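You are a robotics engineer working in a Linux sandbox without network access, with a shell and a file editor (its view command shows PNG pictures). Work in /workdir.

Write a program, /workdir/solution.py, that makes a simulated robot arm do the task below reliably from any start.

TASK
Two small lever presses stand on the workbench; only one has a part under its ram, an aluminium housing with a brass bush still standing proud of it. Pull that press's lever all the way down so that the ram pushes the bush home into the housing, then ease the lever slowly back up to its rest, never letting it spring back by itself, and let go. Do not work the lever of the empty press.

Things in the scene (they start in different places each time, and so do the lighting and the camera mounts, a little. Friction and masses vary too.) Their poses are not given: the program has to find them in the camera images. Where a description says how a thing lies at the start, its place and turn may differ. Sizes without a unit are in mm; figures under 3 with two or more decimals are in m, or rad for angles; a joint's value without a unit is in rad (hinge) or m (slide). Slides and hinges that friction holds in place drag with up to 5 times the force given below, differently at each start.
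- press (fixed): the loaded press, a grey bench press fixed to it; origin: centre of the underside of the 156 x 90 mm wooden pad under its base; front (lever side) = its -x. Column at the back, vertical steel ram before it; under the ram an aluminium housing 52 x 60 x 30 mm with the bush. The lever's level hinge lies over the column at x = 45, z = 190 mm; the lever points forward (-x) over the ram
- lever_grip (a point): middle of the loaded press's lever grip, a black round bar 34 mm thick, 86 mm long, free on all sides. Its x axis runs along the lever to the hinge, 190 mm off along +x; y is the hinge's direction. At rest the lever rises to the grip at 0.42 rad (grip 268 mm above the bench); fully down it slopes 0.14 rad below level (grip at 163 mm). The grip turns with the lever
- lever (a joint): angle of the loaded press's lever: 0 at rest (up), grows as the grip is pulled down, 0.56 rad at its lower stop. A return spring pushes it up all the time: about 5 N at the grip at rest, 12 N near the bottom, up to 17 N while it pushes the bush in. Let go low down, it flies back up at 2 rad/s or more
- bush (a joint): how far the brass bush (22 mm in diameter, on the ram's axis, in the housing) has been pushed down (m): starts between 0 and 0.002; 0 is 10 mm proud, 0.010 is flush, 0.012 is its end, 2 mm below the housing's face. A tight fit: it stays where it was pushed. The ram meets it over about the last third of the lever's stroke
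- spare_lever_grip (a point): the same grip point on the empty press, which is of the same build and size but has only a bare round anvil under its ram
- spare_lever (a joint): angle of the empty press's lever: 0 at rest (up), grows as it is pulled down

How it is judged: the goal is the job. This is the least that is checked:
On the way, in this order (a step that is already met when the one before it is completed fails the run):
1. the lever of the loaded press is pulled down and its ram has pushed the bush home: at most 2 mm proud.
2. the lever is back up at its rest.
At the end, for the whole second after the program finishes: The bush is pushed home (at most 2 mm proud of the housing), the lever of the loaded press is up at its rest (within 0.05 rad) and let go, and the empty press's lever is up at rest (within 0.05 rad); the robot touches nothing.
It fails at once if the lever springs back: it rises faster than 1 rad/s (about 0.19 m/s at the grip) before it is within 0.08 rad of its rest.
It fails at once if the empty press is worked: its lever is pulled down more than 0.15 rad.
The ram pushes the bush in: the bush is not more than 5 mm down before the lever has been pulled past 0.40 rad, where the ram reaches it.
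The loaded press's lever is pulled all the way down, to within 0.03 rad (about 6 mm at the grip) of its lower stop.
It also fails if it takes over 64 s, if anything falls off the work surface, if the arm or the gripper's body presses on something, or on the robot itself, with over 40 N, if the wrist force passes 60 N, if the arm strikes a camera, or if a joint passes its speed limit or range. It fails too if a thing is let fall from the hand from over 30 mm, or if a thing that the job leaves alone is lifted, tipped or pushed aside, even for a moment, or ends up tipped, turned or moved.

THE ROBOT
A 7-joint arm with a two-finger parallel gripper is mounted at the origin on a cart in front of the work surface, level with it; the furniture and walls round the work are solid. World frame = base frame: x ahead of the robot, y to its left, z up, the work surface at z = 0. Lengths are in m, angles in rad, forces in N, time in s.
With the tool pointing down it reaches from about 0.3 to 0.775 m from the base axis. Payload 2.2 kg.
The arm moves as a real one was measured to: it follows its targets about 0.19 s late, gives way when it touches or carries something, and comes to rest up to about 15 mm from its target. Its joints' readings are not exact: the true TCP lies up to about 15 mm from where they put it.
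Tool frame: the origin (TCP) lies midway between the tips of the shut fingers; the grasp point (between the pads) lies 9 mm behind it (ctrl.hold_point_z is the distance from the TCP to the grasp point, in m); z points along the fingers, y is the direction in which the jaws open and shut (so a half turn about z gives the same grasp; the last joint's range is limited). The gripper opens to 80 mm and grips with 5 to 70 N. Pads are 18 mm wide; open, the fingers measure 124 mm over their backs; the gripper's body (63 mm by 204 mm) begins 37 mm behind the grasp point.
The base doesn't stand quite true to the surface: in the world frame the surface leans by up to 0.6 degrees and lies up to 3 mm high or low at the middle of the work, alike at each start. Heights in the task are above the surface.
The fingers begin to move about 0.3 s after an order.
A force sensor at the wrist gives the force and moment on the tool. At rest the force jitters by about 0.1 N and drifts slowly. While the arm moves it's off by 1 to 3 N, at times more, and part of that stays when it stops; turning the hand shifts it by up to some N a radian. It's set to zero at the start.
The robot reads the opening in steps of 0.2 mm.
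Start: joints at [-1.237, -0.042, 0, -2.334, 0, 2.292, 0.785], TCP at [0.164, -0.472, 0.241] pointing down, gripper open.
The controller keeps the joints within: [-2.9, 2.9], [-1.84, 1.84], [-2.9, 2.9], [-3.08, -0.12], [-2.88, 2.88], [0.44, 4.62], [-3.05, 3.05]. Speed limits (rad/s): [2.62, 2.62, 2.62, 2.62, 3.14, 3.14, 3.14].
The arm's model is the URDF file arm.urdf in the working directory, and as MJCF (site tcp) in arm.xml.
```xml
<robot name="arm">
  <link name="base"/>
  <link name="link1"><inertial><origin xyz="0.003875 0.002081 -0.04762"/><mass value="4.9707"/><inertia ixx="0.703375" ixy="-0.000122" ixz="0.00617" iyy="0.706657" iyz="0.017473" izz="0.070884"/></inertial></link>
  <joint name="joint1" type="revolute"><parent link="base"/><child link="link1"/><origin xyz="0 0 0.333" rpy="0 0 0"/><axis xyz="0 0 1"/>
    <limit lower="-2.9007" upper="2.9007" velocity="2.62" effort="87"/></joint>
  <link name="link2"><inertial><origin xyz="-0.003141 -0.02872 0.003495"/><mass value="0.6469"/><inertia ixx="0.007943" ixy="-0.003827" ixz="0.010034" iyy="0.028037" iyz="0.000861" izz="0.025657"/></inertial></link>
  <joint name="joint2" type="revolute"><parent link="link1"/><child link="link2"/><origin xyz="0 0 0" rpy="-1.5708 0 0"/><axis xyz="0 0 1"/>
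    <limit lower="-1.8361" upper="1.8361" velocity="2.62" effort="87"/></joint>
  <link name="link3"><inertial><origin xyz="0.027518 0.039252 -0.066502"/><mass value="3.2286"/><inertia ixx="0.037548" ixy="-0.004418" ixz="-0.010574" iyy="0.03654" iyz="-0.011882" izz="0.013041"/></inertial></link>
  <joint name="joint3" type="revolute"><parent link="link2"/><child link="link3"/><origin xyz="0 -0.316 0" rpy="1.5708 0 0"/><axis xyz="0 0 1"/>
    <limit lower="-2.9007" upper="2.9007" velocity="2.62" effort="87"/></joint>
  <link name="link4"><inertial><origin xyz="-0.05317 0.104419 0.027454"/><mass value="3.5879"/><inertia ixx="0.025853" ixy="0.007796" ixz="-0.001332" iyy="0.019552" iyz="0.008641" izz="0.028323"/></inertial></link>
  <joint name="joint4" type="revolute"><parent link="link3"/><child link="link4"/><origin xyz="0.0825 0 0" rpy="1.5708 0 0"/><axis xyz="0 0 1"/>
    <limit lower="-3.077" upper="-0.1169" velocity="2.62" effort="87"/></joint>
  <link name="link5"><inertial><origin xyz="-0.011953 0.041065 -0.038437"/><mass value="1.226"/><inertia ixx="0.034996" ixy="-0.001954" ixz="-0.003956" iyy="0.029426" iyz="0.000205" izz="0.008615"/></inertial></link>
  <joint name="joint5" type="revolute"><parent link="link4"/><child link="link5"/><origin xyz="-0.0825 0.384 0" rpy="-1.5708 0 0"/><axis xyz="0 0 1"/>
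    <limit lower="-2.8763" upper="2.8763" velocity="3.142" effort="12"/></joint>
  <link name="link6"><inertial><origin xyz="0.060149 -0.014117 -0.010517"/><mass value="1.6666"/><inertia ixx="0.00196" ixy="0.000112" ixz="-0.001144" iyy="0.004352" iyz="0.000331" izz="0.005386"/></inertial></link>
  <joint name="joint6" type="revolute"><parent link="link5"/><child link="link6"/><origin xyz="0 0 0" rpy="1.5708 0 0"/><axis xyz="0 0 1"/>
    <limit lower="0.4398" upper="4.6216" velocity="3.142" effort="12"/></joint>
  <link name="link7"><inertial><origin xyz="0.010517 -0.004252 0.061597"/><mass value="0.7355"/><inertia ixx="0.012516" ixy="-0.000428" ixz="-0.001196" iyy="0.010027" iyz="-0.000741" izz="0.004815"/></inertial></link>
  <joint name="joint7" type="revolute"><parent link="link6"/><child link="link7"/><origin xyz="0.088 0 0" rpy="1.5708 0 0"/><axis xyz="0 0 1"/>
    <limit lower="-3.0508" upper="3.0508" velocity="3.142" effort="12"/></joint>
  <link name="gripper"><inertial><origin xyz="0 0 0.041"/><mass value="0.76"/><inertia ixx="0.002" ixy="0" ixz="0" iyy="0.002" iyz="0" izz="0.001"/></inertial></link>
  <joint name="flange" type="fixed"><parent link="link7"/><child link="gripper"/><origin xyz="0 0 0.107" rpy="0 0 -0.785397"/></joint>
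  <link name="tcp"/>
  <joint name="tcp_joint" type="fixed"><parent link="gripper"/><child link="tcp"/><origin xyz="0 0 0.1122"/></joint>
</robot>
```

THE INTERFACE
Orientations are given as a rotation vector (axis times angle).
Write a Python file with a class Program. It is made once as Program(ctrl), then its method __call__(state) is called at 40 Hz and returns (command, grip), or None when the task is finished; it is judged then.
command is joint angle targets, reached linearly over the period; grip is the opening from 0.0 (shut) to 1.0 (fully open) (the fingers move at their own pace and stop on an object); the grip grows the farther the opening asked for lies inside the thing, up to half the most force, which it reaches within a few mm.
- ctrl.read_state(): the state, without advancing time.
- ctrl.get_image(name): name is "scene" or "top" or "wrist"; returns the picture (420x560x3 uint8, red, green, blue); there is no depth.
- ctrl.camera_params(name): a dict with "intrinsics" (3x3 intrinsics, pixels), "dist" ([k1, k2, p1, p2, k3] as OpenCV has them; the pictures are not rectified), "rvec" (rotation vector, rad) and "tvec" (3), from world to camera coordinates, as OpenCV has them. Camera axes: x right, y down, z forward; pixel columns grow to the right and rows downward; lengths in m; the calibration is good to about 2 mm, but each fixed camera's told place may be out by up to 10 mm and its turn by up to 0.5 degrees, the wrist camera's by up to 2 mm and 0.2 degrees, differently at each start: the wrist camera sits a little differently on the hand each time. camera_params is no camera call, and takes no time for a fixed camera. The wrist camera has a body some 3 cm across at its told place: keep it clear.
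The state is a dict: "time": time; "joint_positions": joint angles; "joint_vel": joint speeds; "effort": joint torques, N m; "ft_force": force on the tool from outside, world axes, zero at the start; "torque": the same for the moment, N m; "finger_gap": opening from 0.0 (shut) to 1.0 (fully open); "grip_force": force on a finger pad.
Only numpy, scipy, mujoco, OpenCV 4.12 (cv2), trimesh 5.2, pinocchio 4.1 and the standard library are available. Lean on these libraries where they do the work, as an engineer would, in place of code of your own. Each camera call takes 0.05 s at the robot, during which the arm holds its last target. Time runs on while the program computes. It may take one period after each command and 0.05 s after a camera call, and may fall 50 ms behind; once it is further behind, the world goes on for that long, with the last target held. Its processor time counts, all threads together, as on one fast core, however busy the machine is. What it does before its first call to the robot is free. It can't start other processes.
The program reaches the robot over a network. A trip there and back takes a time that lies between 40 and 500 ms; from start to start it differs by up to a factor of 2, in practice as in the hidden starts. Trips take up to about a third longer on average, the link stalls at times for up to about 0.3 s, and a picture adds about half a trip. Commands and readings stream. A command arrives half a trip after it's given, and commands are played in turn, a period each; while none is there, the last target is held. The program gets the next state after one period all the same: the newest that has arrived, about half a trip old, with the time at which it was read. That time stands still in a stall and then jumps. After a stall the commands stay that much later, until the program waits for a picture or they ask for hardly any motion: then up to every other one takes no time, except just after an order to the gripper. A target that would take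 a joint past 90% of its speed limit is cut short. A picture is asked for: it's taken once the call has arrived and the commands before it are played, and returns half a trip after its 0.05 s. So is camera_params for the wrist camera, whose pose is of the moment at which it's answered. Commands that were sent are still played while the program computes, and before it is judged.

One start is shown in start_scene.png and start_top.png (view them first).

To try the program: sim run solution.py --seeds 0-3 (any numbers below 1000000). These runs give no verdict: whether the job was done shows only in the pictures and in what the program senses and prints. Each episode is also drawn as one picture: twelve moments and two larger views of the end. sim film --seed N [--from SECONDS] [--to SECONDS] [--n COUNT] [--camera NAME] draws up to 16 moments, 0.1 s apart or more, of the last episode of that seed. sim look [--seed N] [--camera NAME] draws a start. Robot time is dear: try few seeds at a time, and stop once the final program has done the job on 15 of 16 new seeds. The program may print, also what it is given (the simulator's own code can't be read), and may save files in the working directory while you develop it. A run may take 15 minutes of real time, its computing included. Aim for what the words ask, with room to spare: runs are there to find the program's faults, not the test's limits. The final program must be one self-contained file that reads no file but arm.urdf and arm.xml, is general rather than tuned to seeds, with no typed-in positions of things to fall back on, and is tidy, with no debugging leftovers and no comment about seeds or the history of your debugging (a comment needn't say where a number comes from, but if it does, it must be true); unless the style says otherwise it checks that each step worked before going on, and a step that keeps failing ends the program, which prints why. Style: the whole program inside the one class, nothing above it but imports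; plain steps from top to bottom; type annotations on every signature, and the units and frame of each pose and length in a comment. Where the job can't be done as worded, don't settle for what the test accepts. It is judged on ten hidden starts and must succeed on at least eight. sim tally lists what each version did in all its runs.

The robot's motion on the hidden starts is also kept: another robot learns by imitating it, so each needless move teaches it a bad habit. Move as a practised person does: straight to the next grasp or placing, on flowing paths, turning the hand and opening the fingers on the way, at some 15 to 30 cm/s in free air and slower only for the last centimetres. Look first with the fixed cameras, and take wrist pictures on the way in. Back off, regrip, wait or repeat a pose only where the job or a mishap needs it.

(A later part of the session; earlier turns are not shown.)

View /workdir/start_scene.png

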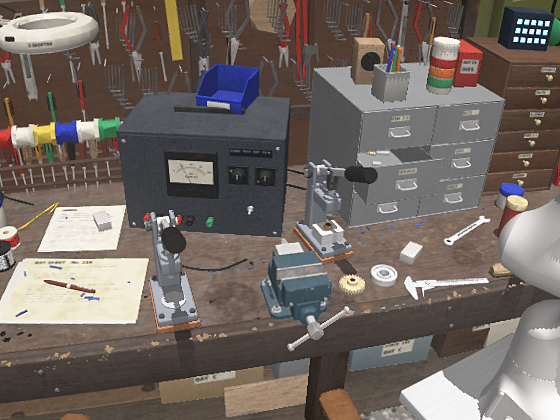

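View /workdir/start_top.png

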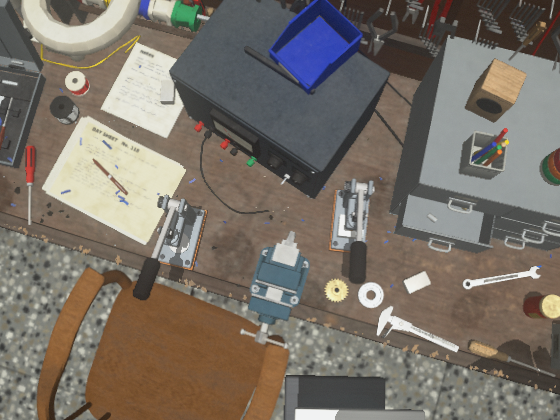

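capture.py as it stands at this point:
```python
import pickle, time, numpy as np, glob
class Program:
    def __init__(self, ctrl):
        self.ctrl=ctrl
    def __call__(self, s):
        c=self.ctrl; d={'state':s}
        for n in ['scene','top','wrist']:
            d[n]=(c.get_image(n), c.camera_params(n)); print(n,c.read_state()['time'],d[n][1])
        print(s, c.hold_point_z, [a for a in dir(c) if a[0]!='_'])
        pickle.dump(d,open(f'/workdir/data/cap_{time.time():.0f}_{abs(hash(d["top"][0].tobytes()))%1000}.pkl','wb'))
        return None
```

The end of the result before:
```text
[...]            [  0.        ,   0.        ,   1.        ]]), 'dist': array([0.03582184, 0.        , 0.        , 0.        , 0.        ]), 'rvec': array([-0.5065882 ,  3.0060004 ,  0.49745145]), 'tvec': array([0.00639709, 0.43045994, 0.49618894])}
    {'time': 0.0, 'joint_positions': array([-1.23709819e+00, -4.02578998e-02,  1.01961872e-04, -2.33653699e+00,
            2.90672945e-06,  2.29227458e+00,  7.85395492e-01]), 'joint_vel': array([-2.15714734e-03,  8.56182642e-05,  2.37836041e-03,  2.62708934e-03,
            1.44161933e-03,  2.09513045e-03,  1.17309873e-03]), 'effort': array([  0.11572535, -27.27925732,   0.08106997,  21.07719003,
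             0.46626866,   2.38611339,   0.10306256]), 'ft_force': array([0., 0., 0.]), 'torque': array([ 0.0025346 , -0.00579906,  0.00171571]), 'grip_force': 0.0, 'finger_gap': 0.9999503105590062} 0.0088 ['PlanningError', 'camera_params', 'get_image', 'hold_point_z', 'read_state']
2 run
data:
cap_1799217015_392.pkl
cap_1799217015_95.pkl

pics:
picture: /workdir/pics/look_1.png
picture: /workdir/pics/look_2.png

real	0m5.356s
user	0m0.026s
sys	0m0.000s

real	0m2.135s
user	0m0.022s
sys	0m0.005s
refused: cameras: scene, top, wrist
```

```bash
cd /workdir; for s in 0 1 2 3 4 5 6 7 8 9 10 11; do for c in scene top; do p=$(sim look --seed $s --camera $c | sed 's/picture: //'); cp $p data/look_${s}_$c.png; done; done; python -c "
import cv2,numpy as np,pickle,glob
for c in ['scene','top']:
    ims=[cv2.imread(f'data/look_{s}_{c}.png') for s in range(12)]; print(ims[0].shape)
    cv2.imwrite(f'/tmp/{c}.png',np.vstack([np.hstack(ims[i:i+3]) for i in range(0,12,3)]))
from scipy.spatial.transform import Rotation as R
import mujoco
m=mujoco.MjModel.from_xml_path('arm.xml');dd=mujoco.MjData(m)
for f in glob.glob('data/cap*'):
    d=pickle.load(open(f,'rb'))
    for n in ['scene','top','wrist']:
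        p=d[n][1];r=R.from_rotvec(p['rvec']).as_matrix();print(n,-r.T@p['tvec'],r[2])
    dd.qpos[:]=d['state']['joint_positions'];mujoco.mj_kinematics(m,dd)
    Rt=dd.site_xmat[0].reshape(3,3);print(Rt,dd.site_xpos[0]);print(Rt.T@(-r.T@p['tvec']-dd.site_xpos[0]),Rt.T@r.T)
    cv2.imwrite('/tmp/wrist.png',d['wrist'][0][...,::-1])
"
```

View /tmp/scene.png

View /tmp/top.png

View /tmp/wrist.png

```text
(420, 560, 3)
(420, 560, 3)
scene [-0.28547545  0.70822195  0.80671314] [ 0.73360486 -0.41053711 -0.54155627]
top [0.3844116  0.21871279 1.46363581] [ 0.12203832 -0.01061422 -0.99246863]
wrist [ 0.19142523 -0.5340434   0.33120111] [-0.104236    0.30459555 -0.94676101]
[[ 3.27632917e-01 -9.44804193e-01 -1.30689621e-03]
 [-9.44796611e-01 -3.27635524e-01  3.78523831e-03]
 [-4.00449465e-03 -5.41755955e-06 -9.99991982e-01]] [ 0.16345288 -0.47133885  0.23945575]
[ 0.06804031 -0.00588466 -0.09201853] [[-1.04041343e-04 -9.48043506e-01 -3.18140691e-01]
 [ 9.99999090e-01  3.29385345e-04 -1.30858107e-03]
 [ 1.34538267e-03 -3.18140537e-01  9.48042609e-01]]
scene [-0.30337442  0.68867706  0.80804289] [ 0.71948426 -0.42938881 -0.54586413]
top [0.38959833 0.22794446 1.47122317] [ 0.14605083 -0.00841053 -0.98924133]
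wrist [ 0.19142482 -0.53404346  0.33120063] [-0.10423598  0.30459546 -0.94676104]
[[ 3.27619155e-01 -9.44808958e-01 -1.31205715e-03]
 [-9.44801351e-01 -3.27621782e-01  3.79153584e-03]
 [-4.01213553e-03 -2.54639909e-06 -9.99991951e-01]] [ 0.16345418 -0.47133748  0.23946257]
[ 0.06804035 -0.00588331 -0.09201177] [[-8.95017543e-05 -9.48045963e-01 -3.18133374e-01]
 [ 9.99999087e-01  3.44048844e-04 -1.30660856e-03]
 [ 1.34817839e-03 -3.18133200e-01  9.48045067e-01]]
```

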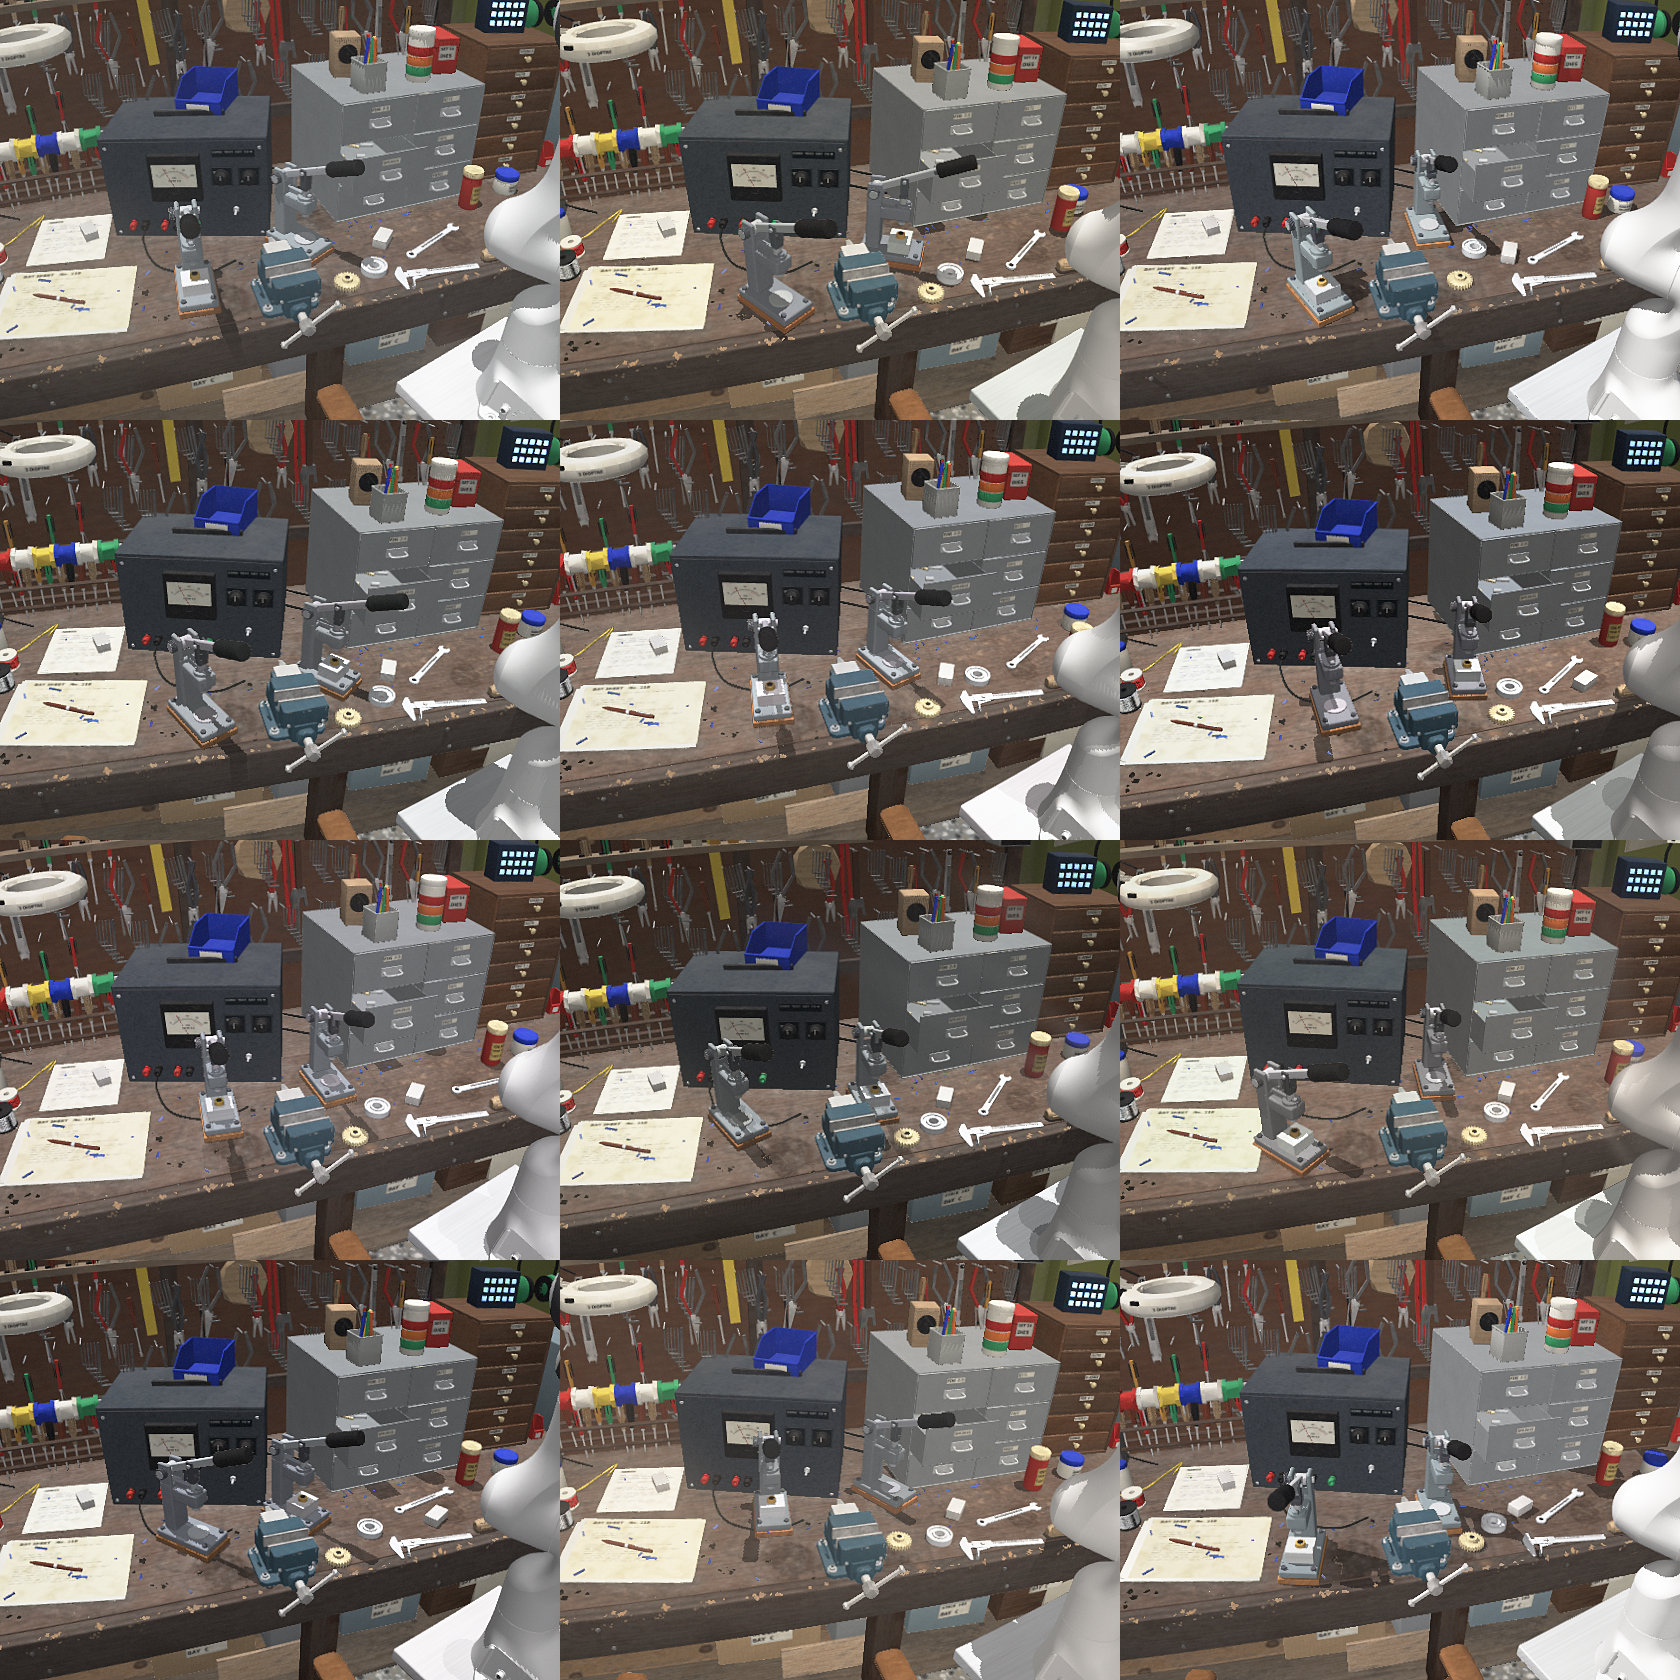

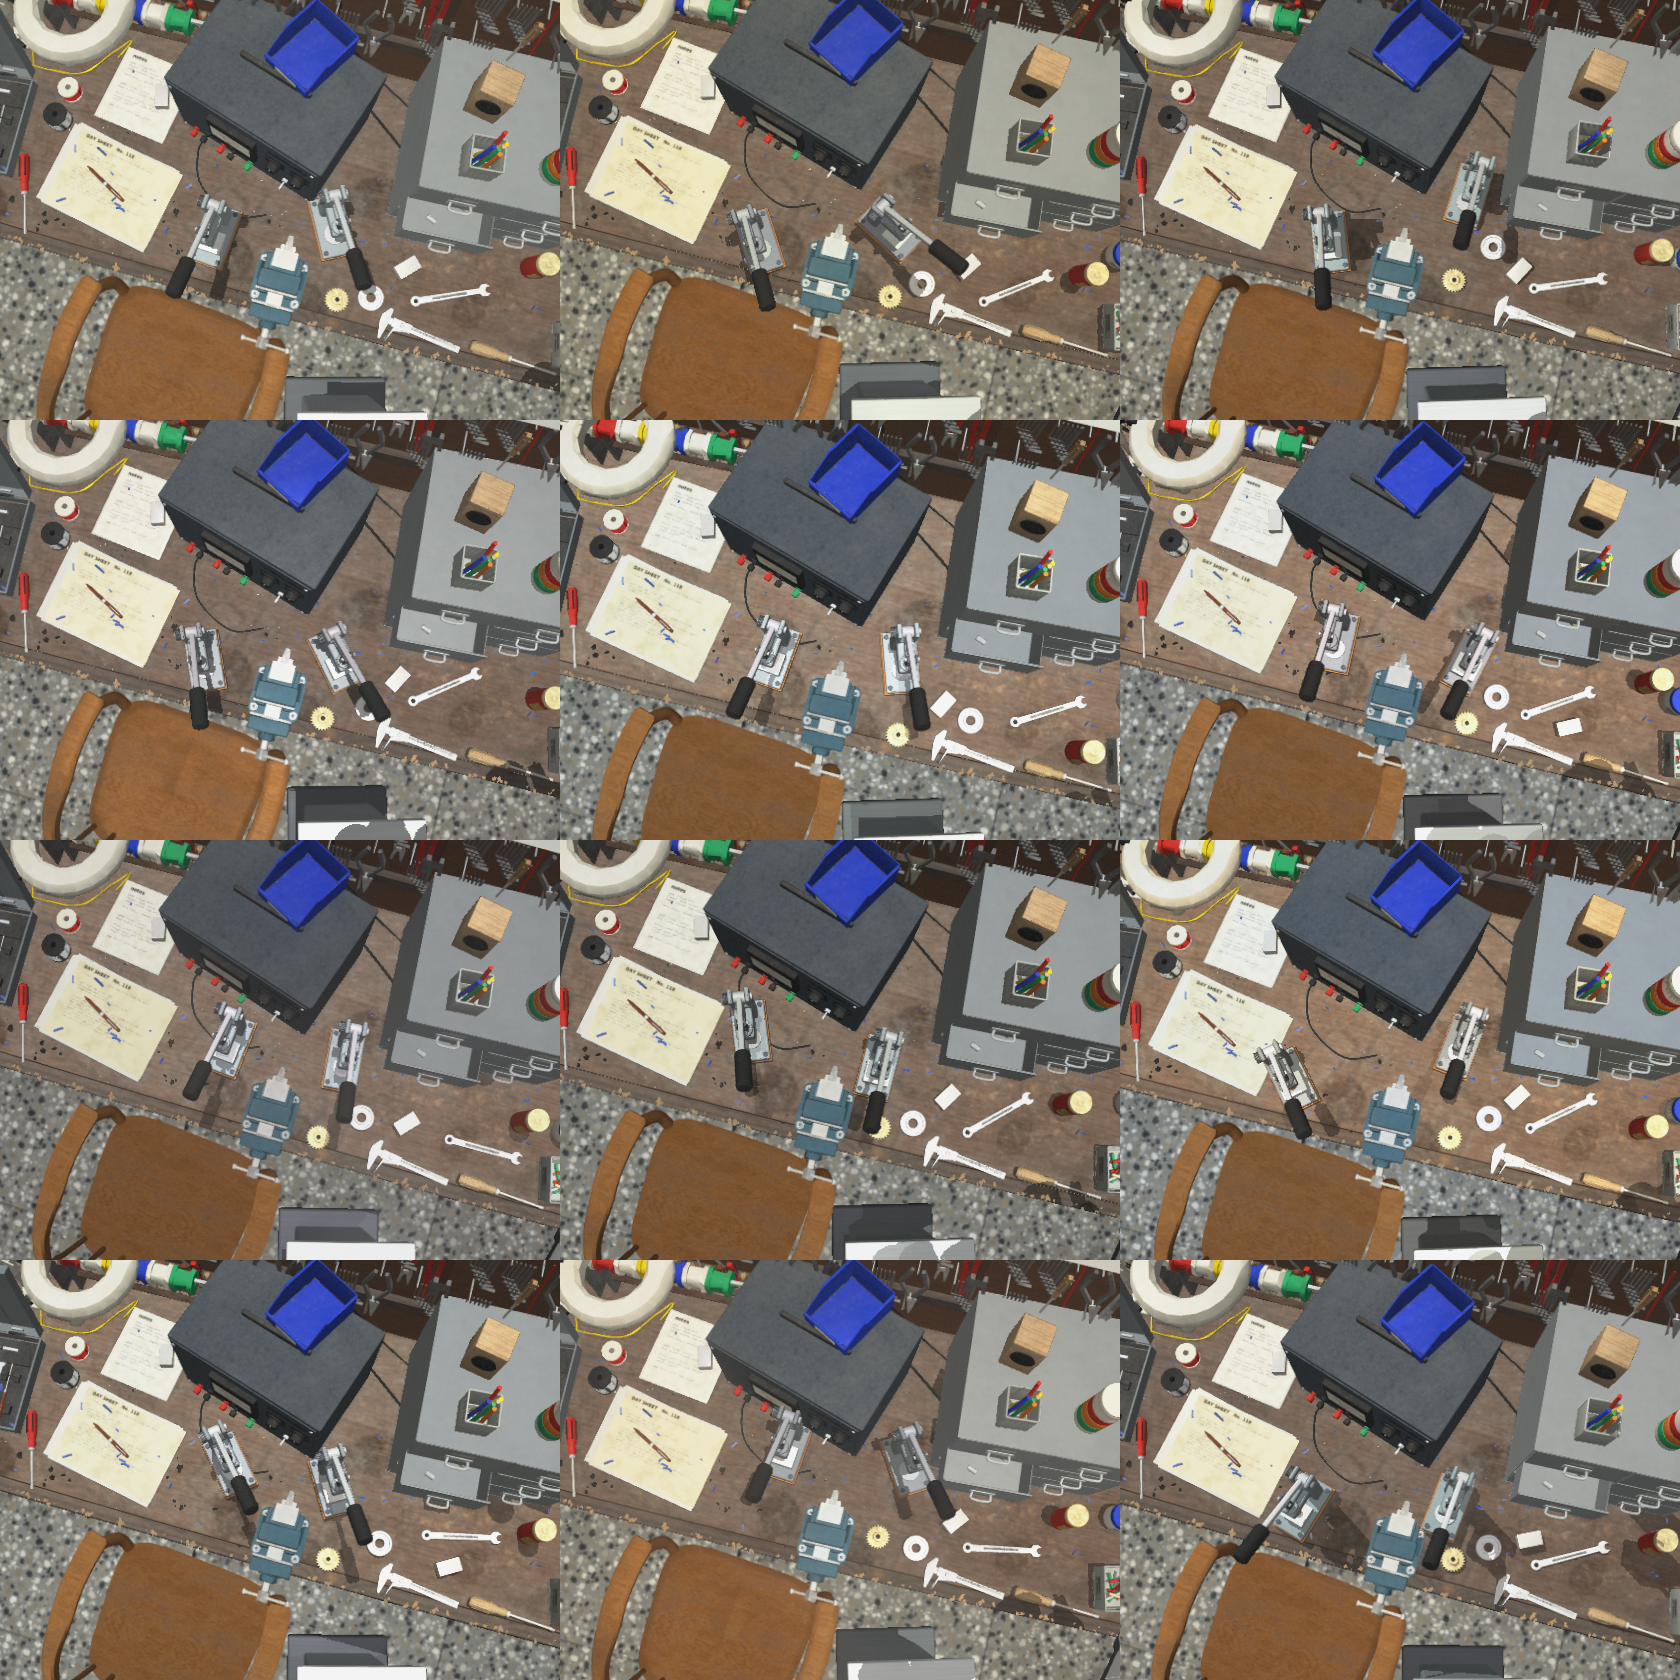

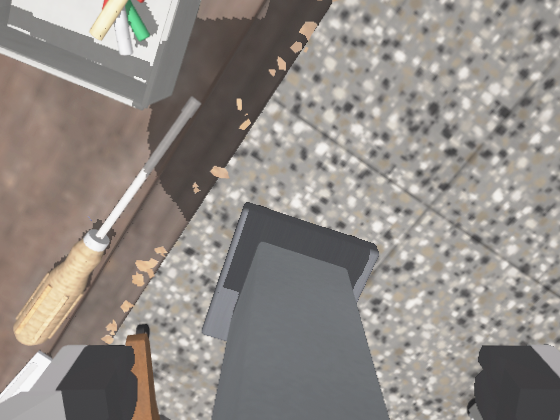

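```bash
cd /workdir; cat > capture.py <<'E'
import pickle, hashlib
class Program:
    def __init__(self, ctrl):
        self.ctrl=ctrl
    def __call__(self, s):
        c=self.ctrl; d={n:(c.get_image(n), c.camera_params(n)) for n in ['scene','top']}
        f=f'/workdir/data/cap_{hashlib.md5(d["top"][0].tobytes()).hexdigest()[:6]}.pkl'
        pickle.dump(d,open(f,'wb')); print(f)
        return None
E
sim run capture.py --seeds 2-11 | grep -E "seed|data"
cat > name.py <<'E'
import cv2,numpy as np,pickle,glob,os
for f in glob.glob('data/cap_*'):
    d=pickle.load(open(f,'rb'))
    e=[np.abs(cv2.imread(f'data/look_{s}_top.png')[...,::-1].astype(float)-d['top'][0]).mean() for s in range(12)]
    print(f,np.argmin(e),min(e)); os.rename(f,f'data/s{np.argmin(e)}.pkl')
E
python name.py
python -c "
import cv2,numpy as np,pickle
rows=[]
for s in [1,3,10,11]:
    d=pickle.load(open(f'data/s{s}.pkl','rb'))
    rows.append(np.hstack([cv2.resize(d['scene'][0][140:340,130:430,::-1],None,fx=3,fy=3,interpolation=cv2.INTER_CUBIC),cv2.resize(d['top'][0][130:330,110:420,::-1],None,fx=3,fy=3,interpolation=cv2.INTER_CUBIC)]))
cv2.imwrite('/tmp/a.png',np.vstack(rows[:3]))"
```

View /tmp/a.png

```text
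seed 2: ran (1.82 s)
    /workdir/data/cap_88d656.pkl
seed 3: ran (1.9 s)
    /workdir/data/cap_c55e8f.pkl
seed 4: ran (2.0 s)
    /workdir/data/cap_1db7f4.pkl
seed 5: ran (1.96 s)
    /workdir/data/cap_bfd3e9.pkl
seed 6: ran (2.02 s)
    /workdir/data/cap_2189fc.pkl
seed 7: ran (2.15 s)
    /workdir/data/cap_f1863e.pkl
seed 8: ran (2.09 s)
    /workdir/data/cap_c22f33.pkl
seed 9: ran (1.99 s)
    /workdir/data/cap_da3654.pkl
seed 10: ran (1.91 s)
    /workdir/data/cap_cc0017.pkl
seed 11: ran (2.02 s)
    /workdir/data/cap_3827b7.pkl
data/cap_1db7f4.pkl 4 1.011376133786848
data/cap_1799217015_95.pkl 1 1.0210841836734694
data/cap_1799217015_392.pkl 0 1.0001757369614512
data/cap_da3654.pkl 9 1.026641156462585
data/cap_cc0017.pkl 10 0.9988364512471656
data/cap_2189fc.pkl 6 1.038388605442177
data/cap_c22f33.pkl 8 1.017064909297052
data/cap_bfd3e9.pkl 5 1.0318041383219954
data/cap_f1863e.pkl 7 1.0599957482993196
data/cap_88d656.pkl 2 1.0395748299319727
data/cap_3827b7.pkl 11 1.0474149659863945
data/cap_c55e8f.pkl 3 1.0050651927437642
```

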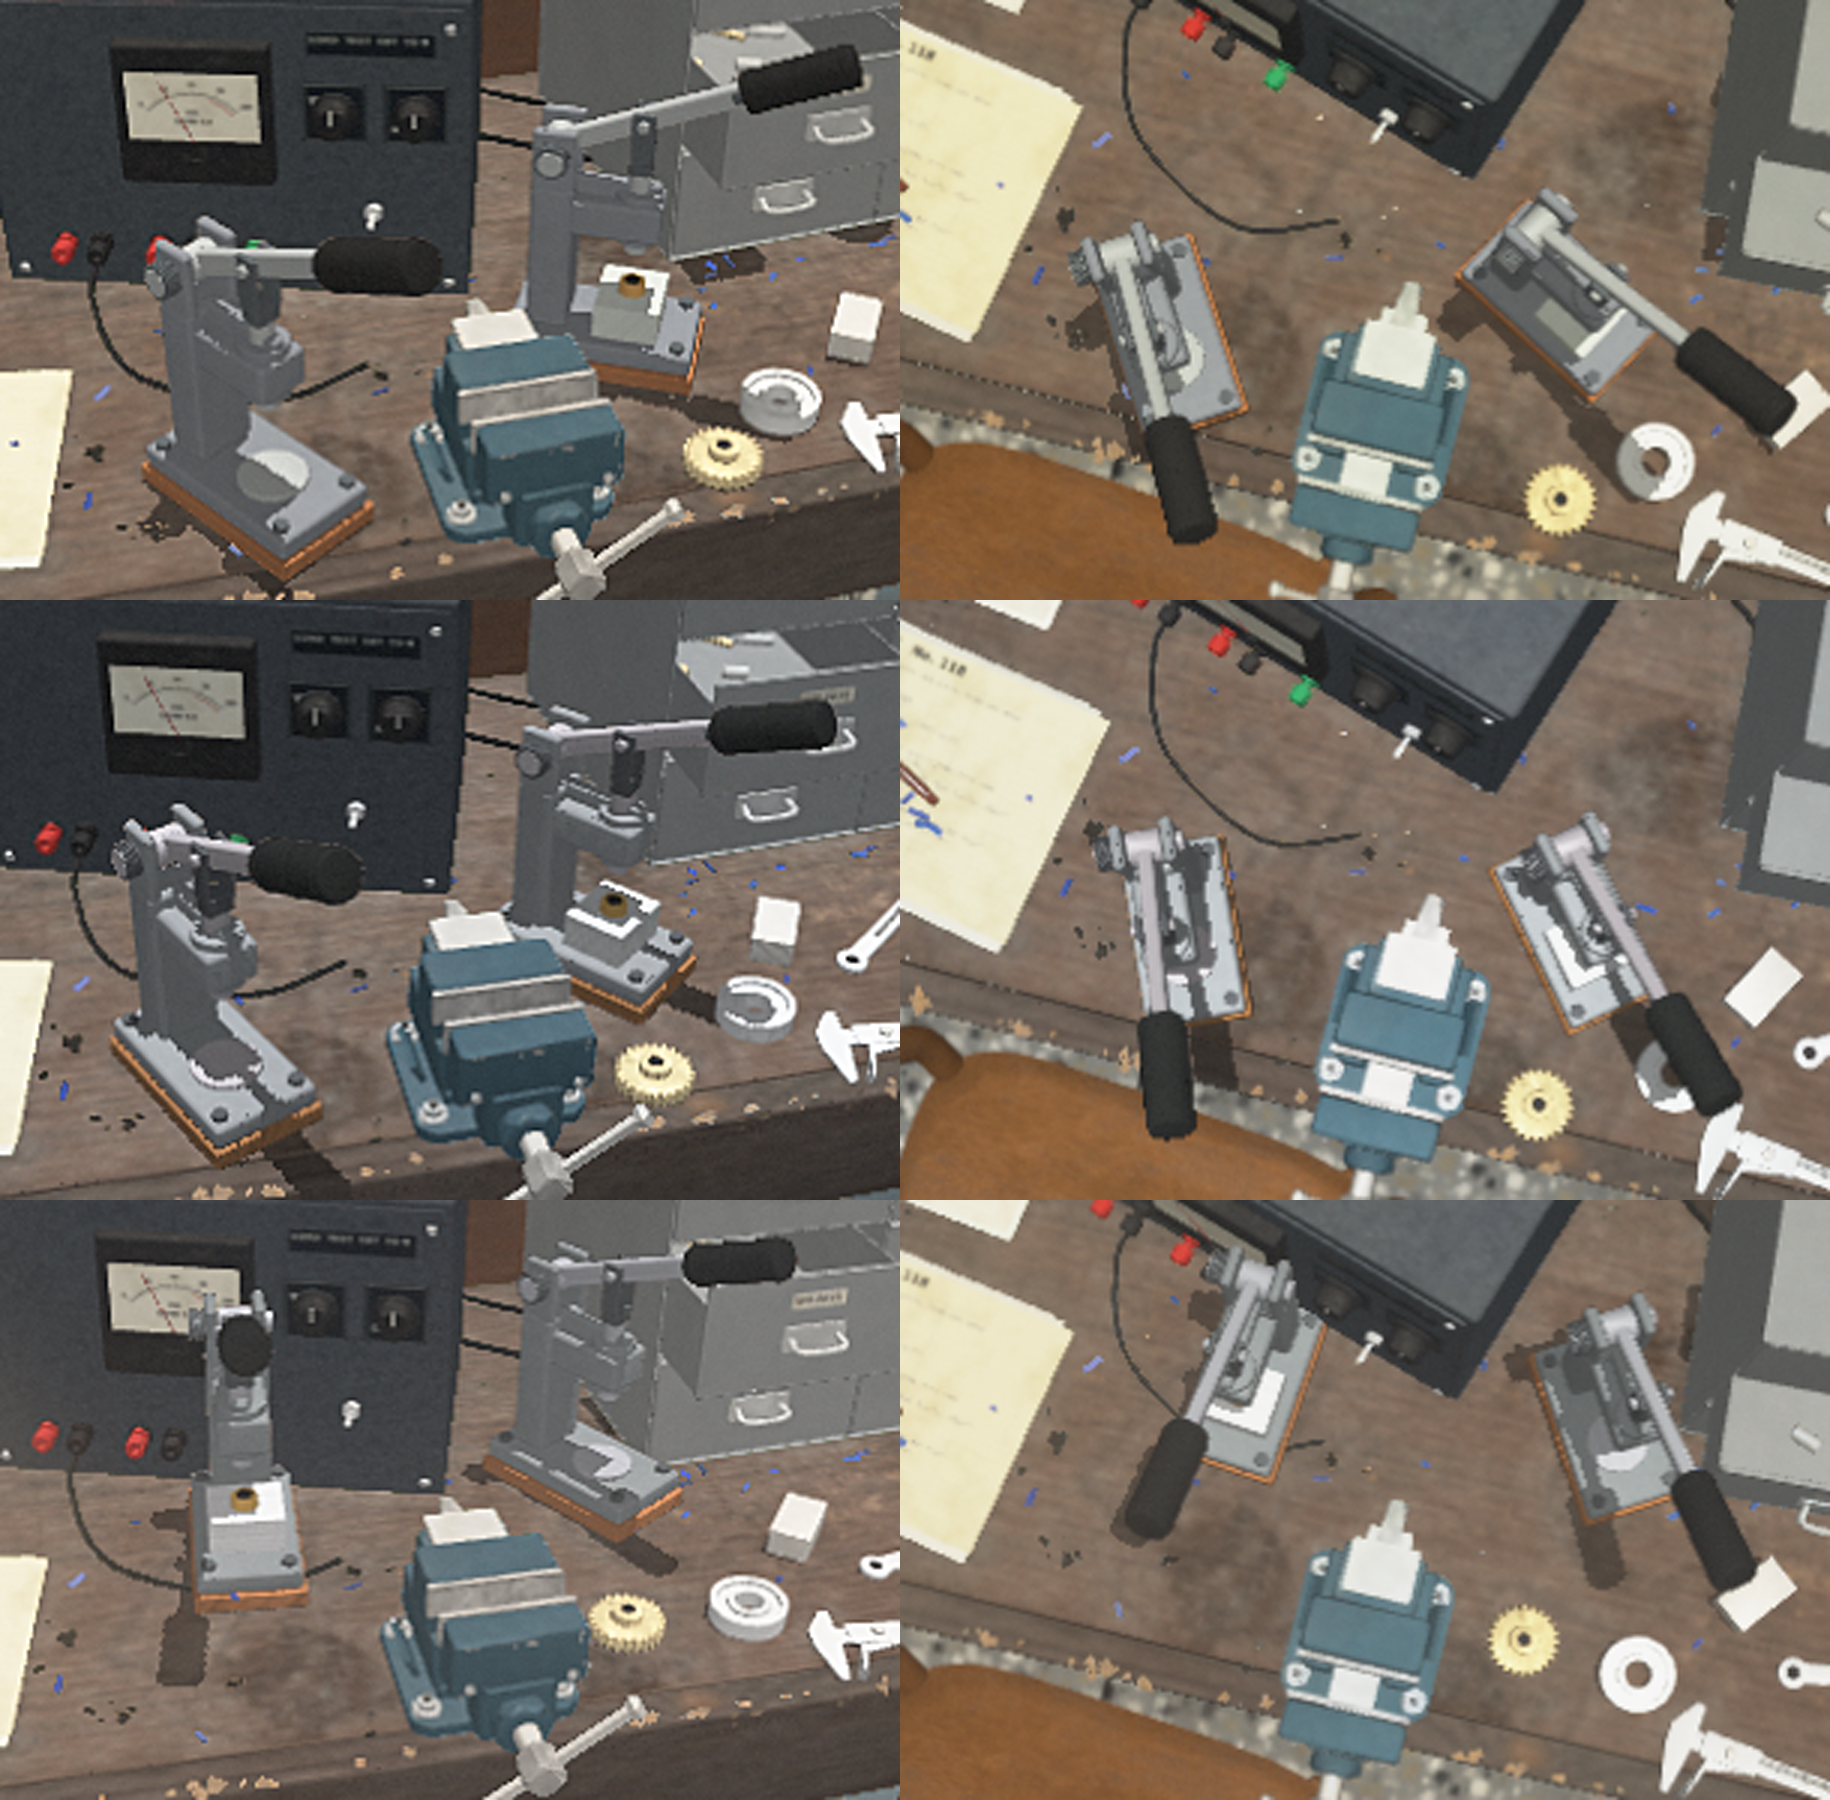

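```bash
cd /workdir; (for s in $(seq 12 71); do for c in scene top; do p=$(sim look --seed $s --camera $c | sed 's/picture: //'); mv $p data/look_${s}_$c.png; done; done) ; cat > proto.py <<'E'
import cv2,numpy as np,pickle,time
from scipy import ndimage
def view(img,p):
    K=p['intrinsics'];R=cv2.Rodrigues(p['rvec'])[0]
    return cv2.undistort(img,K,p['dist']).astype(np.float32), K@np.c_[R,p['tvec']]
def proj(P,X):
    h=X@P[:,:3].T+P[:,3]; return h[...,:2]/h[...,2:]
def samp(im,uv):
    f=uv.reshape(len(uv),-1,2).astype(np.float32); return cv2.remap(im,f,None,cv2.INTER_LINEAR)
def back(P,uv,z):
    H=np.c_[P[:,:2],P[:,2]*z+P[:,3]]; return cv2.perspectiveTransform(np.array(uv,float)[None],np.linalg.inv(H))[0]
def lever(al,ac):
    a,c=[g.ravel() for g in np.meshgrid(al,ac)]
    return np.c_[a*np.cos(.42),c,.268-a*np.sin(.42)]
def place(poses,pts):
    c,s=np.cos(poses[:,2:]),np.sin(poses[:,2:])
    return np.stack([poses[:,:1]+c*pts[:,0]-s*pts[:,1],poses[:,1:2]+s*pts[:,0]+c*pts[:,1],pts[:,2]+0*c],-1)
def score(g,P,poses):
    f=lambda a,b:samp(g,proj(P,place(poses,lever(a,b))))
    al=np.linspace(-.034,.034,5)
    inside=f(al,[-.012,0,.012]); dark=inside.mean(1)+inside.std(1)
    rim=np.c_[f(al,[-.022,.022]),f([-.052,.054],[-.004,.004])]
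    bar=f(np.linspace(.056,.19,10),[-.003,.003])
    return np.clip(rim-dark[:,None],-.5,.7).mean(1)+np.clip(bar-dark[:,None],-.5,1.8).mean(1)-bar.std(1)
def find(img,P):
    g=np.log(img.mean(2)+10); 
    blob=cv2.GaussianBlur(g,(0,0),14)-cv2.GaussianBlur(g,(0,0),5)
    v,u=np.nonzero((blob==ndimage.maximum_filter(blob,9))&(blob>.12))
    xy=back(P,np.c_[u,v],.268); r=np.hypot(*xy.T); xy=xy[(r>.25)&(r<.8)]
    yaws=np.radians(np.arange(-180,180,6))
    out=[]
    for p in xy:
        poses=np.c_[np.tile(p,(len(yaws),1)),yaws]; s=score(g,P,poses); out.append((s.max(),poses[s.argmax()]))
    out.sort(key=lambda t:-t[0]);res=[]
    grid=np.mgrid[-2:3,-2:3,-2:3].reshape(3,-1).T*[1,1,8.]
    for _,p in out[:8]:
        for st in (.006,.003,.0015,.0007):
            poses=p+grid*st; s=score(g,P,poses); p=poses[s.argmax()]
        res.append((s.max(),p))
    res.sort(key=lambda t:-t[0]);keep=[]
    for s,p in res:
        if all(np.hypot(*(p-q)[:2])>.08 for _,q in keep): keep.append((s,p))
    return keep,len(xy)
if __name__=='__main__':
  T=[]
  for s in range(12):
    d=pickle.load(open(f'data/s{s}.pkl','rb')); img,P=view(*d['top']); t=time.process_time();k,n=find(img,P)
    print(s,n,round(time.process_time()-t,3),[(round(float(a),2),b.round(3).tolist()) for a,b in k[:3]])
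    si,Ps=view(*d['scene']); hsv=cv2.cvtColor(si/255,cv2.COLOR_RGB2HSV); m=(hsv[...,0]>32)&(hsv[...,0]<50)&(hsv[...,1]>.5)
    a=cv2.resize(img,None,fx=2,fy=2);si[m]=(255,0,255);b=cv2.resize(si,None,fx=2,fy=2)
    for _,p in k[:2]:
        pts=np.r_[lever([-.043,.043],[-.017,.017]),lever([.19,.12],[0]),[[.128+x,y,.008] for x in(-.078,.078) for y in(-.045,.045)],[[.128-.02,0,.06]]]
        for im,PP in((a,P),(b,Ps)):
            for q in proj(PP,place(p[None],pts))[0]: cv2.circle(im,tuple((q*2+.5).round().astype(int).tolist()),2,(0,255,0),-1)
    T.append(np.hstack([a[260:660,240:860],b[280:680,260:860]]))
  cv2.imwrite('/tmp/a.png',np.vstack([np.hstack(T[i:i+2]) for i in range(0,12,2)])[...,::-1])
E
python proto.py
```

View /tmp/a.png

```text
0 45 0.144 [(1.81, [0.7, -0.389, 0.24]), (1.8, [0.465, 0.414, -0.333]), (1.79, [0.484, 0.047, 0.221])]
1 56 0.049 [(0.97, [0.684, -0.361, -0.183]), (0.72, [0.72, -0.222, -2.226]), (0.68, [0.649, 0.15, -1.068])]
2 51 0.047 [(1.89, [0.547, 0.062, -0.35]), (0.8, [0.732, -0.231, -1.954]), (0.73, [0.662, 0.138, -1.021])]
3 48 0.046 [(0.77, [0.443, 0.344, -1.99]), (0.77, [0.724, -0.245, -0.996]), (0.72, [0.657, 0.13, -1.069])]
4 52 0.046 [(1.63, [0.158, -0.338, 1.265]), (0.88, [0.741, -0.066, -1.098]), (0.86, [0.647, 0.14, -1.043])]
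5 59 0.051 [(2.02, [0.443, 0.081, -0.506]), (1.12, [0.712, -0.235, -1.84]), (1.11, [0.691, -0.379, -0.121])]
6 50 0.049 [(1.65, [0.158, -0.381, 1.289]), (0.87, [0.697, -0.383, -0.135]), (0.71, [0.643, -0.061, -0.839])]
7 59 0.05 [(1.16, [0.701, -0.386, -0.073]), (0.93, [0.752, -0.071, -1.017]), (0.9, [0.732, -0.239, -2.166])]
8 54 0.048 [(1.95, [0.532, 0.075, -0.407]), (1.06, [0.693, -0.385, -0.081]), (0.96, [0.716, -0.234, -0.96])]
9 55 0.048 [(0.91, [0.661, 0.141, -1.02]), (0.81, [0.601, -0.231, 0.497]), (0.76, [0.703, -0.368, -0.246])]
10 55 0.048 [(1.66, [0.134, -0.365, 1.325]), (0.91, [0.691, -0.373, -0.135]), (0.8, [0.719, -0.232, -0.985])]
11 62 0.054 [(1.76, [0.682, -0.396, 0.344]), (0.87, [0.465, 0.491, 0.242]), (0.79, [0.706, -0.228, -0.927])]
[ WARN:0@1.054] global loadsave.cpp:1063 imwrite_ Unsupported depth image for selected encoder is fallbacked to CV_8U.
```

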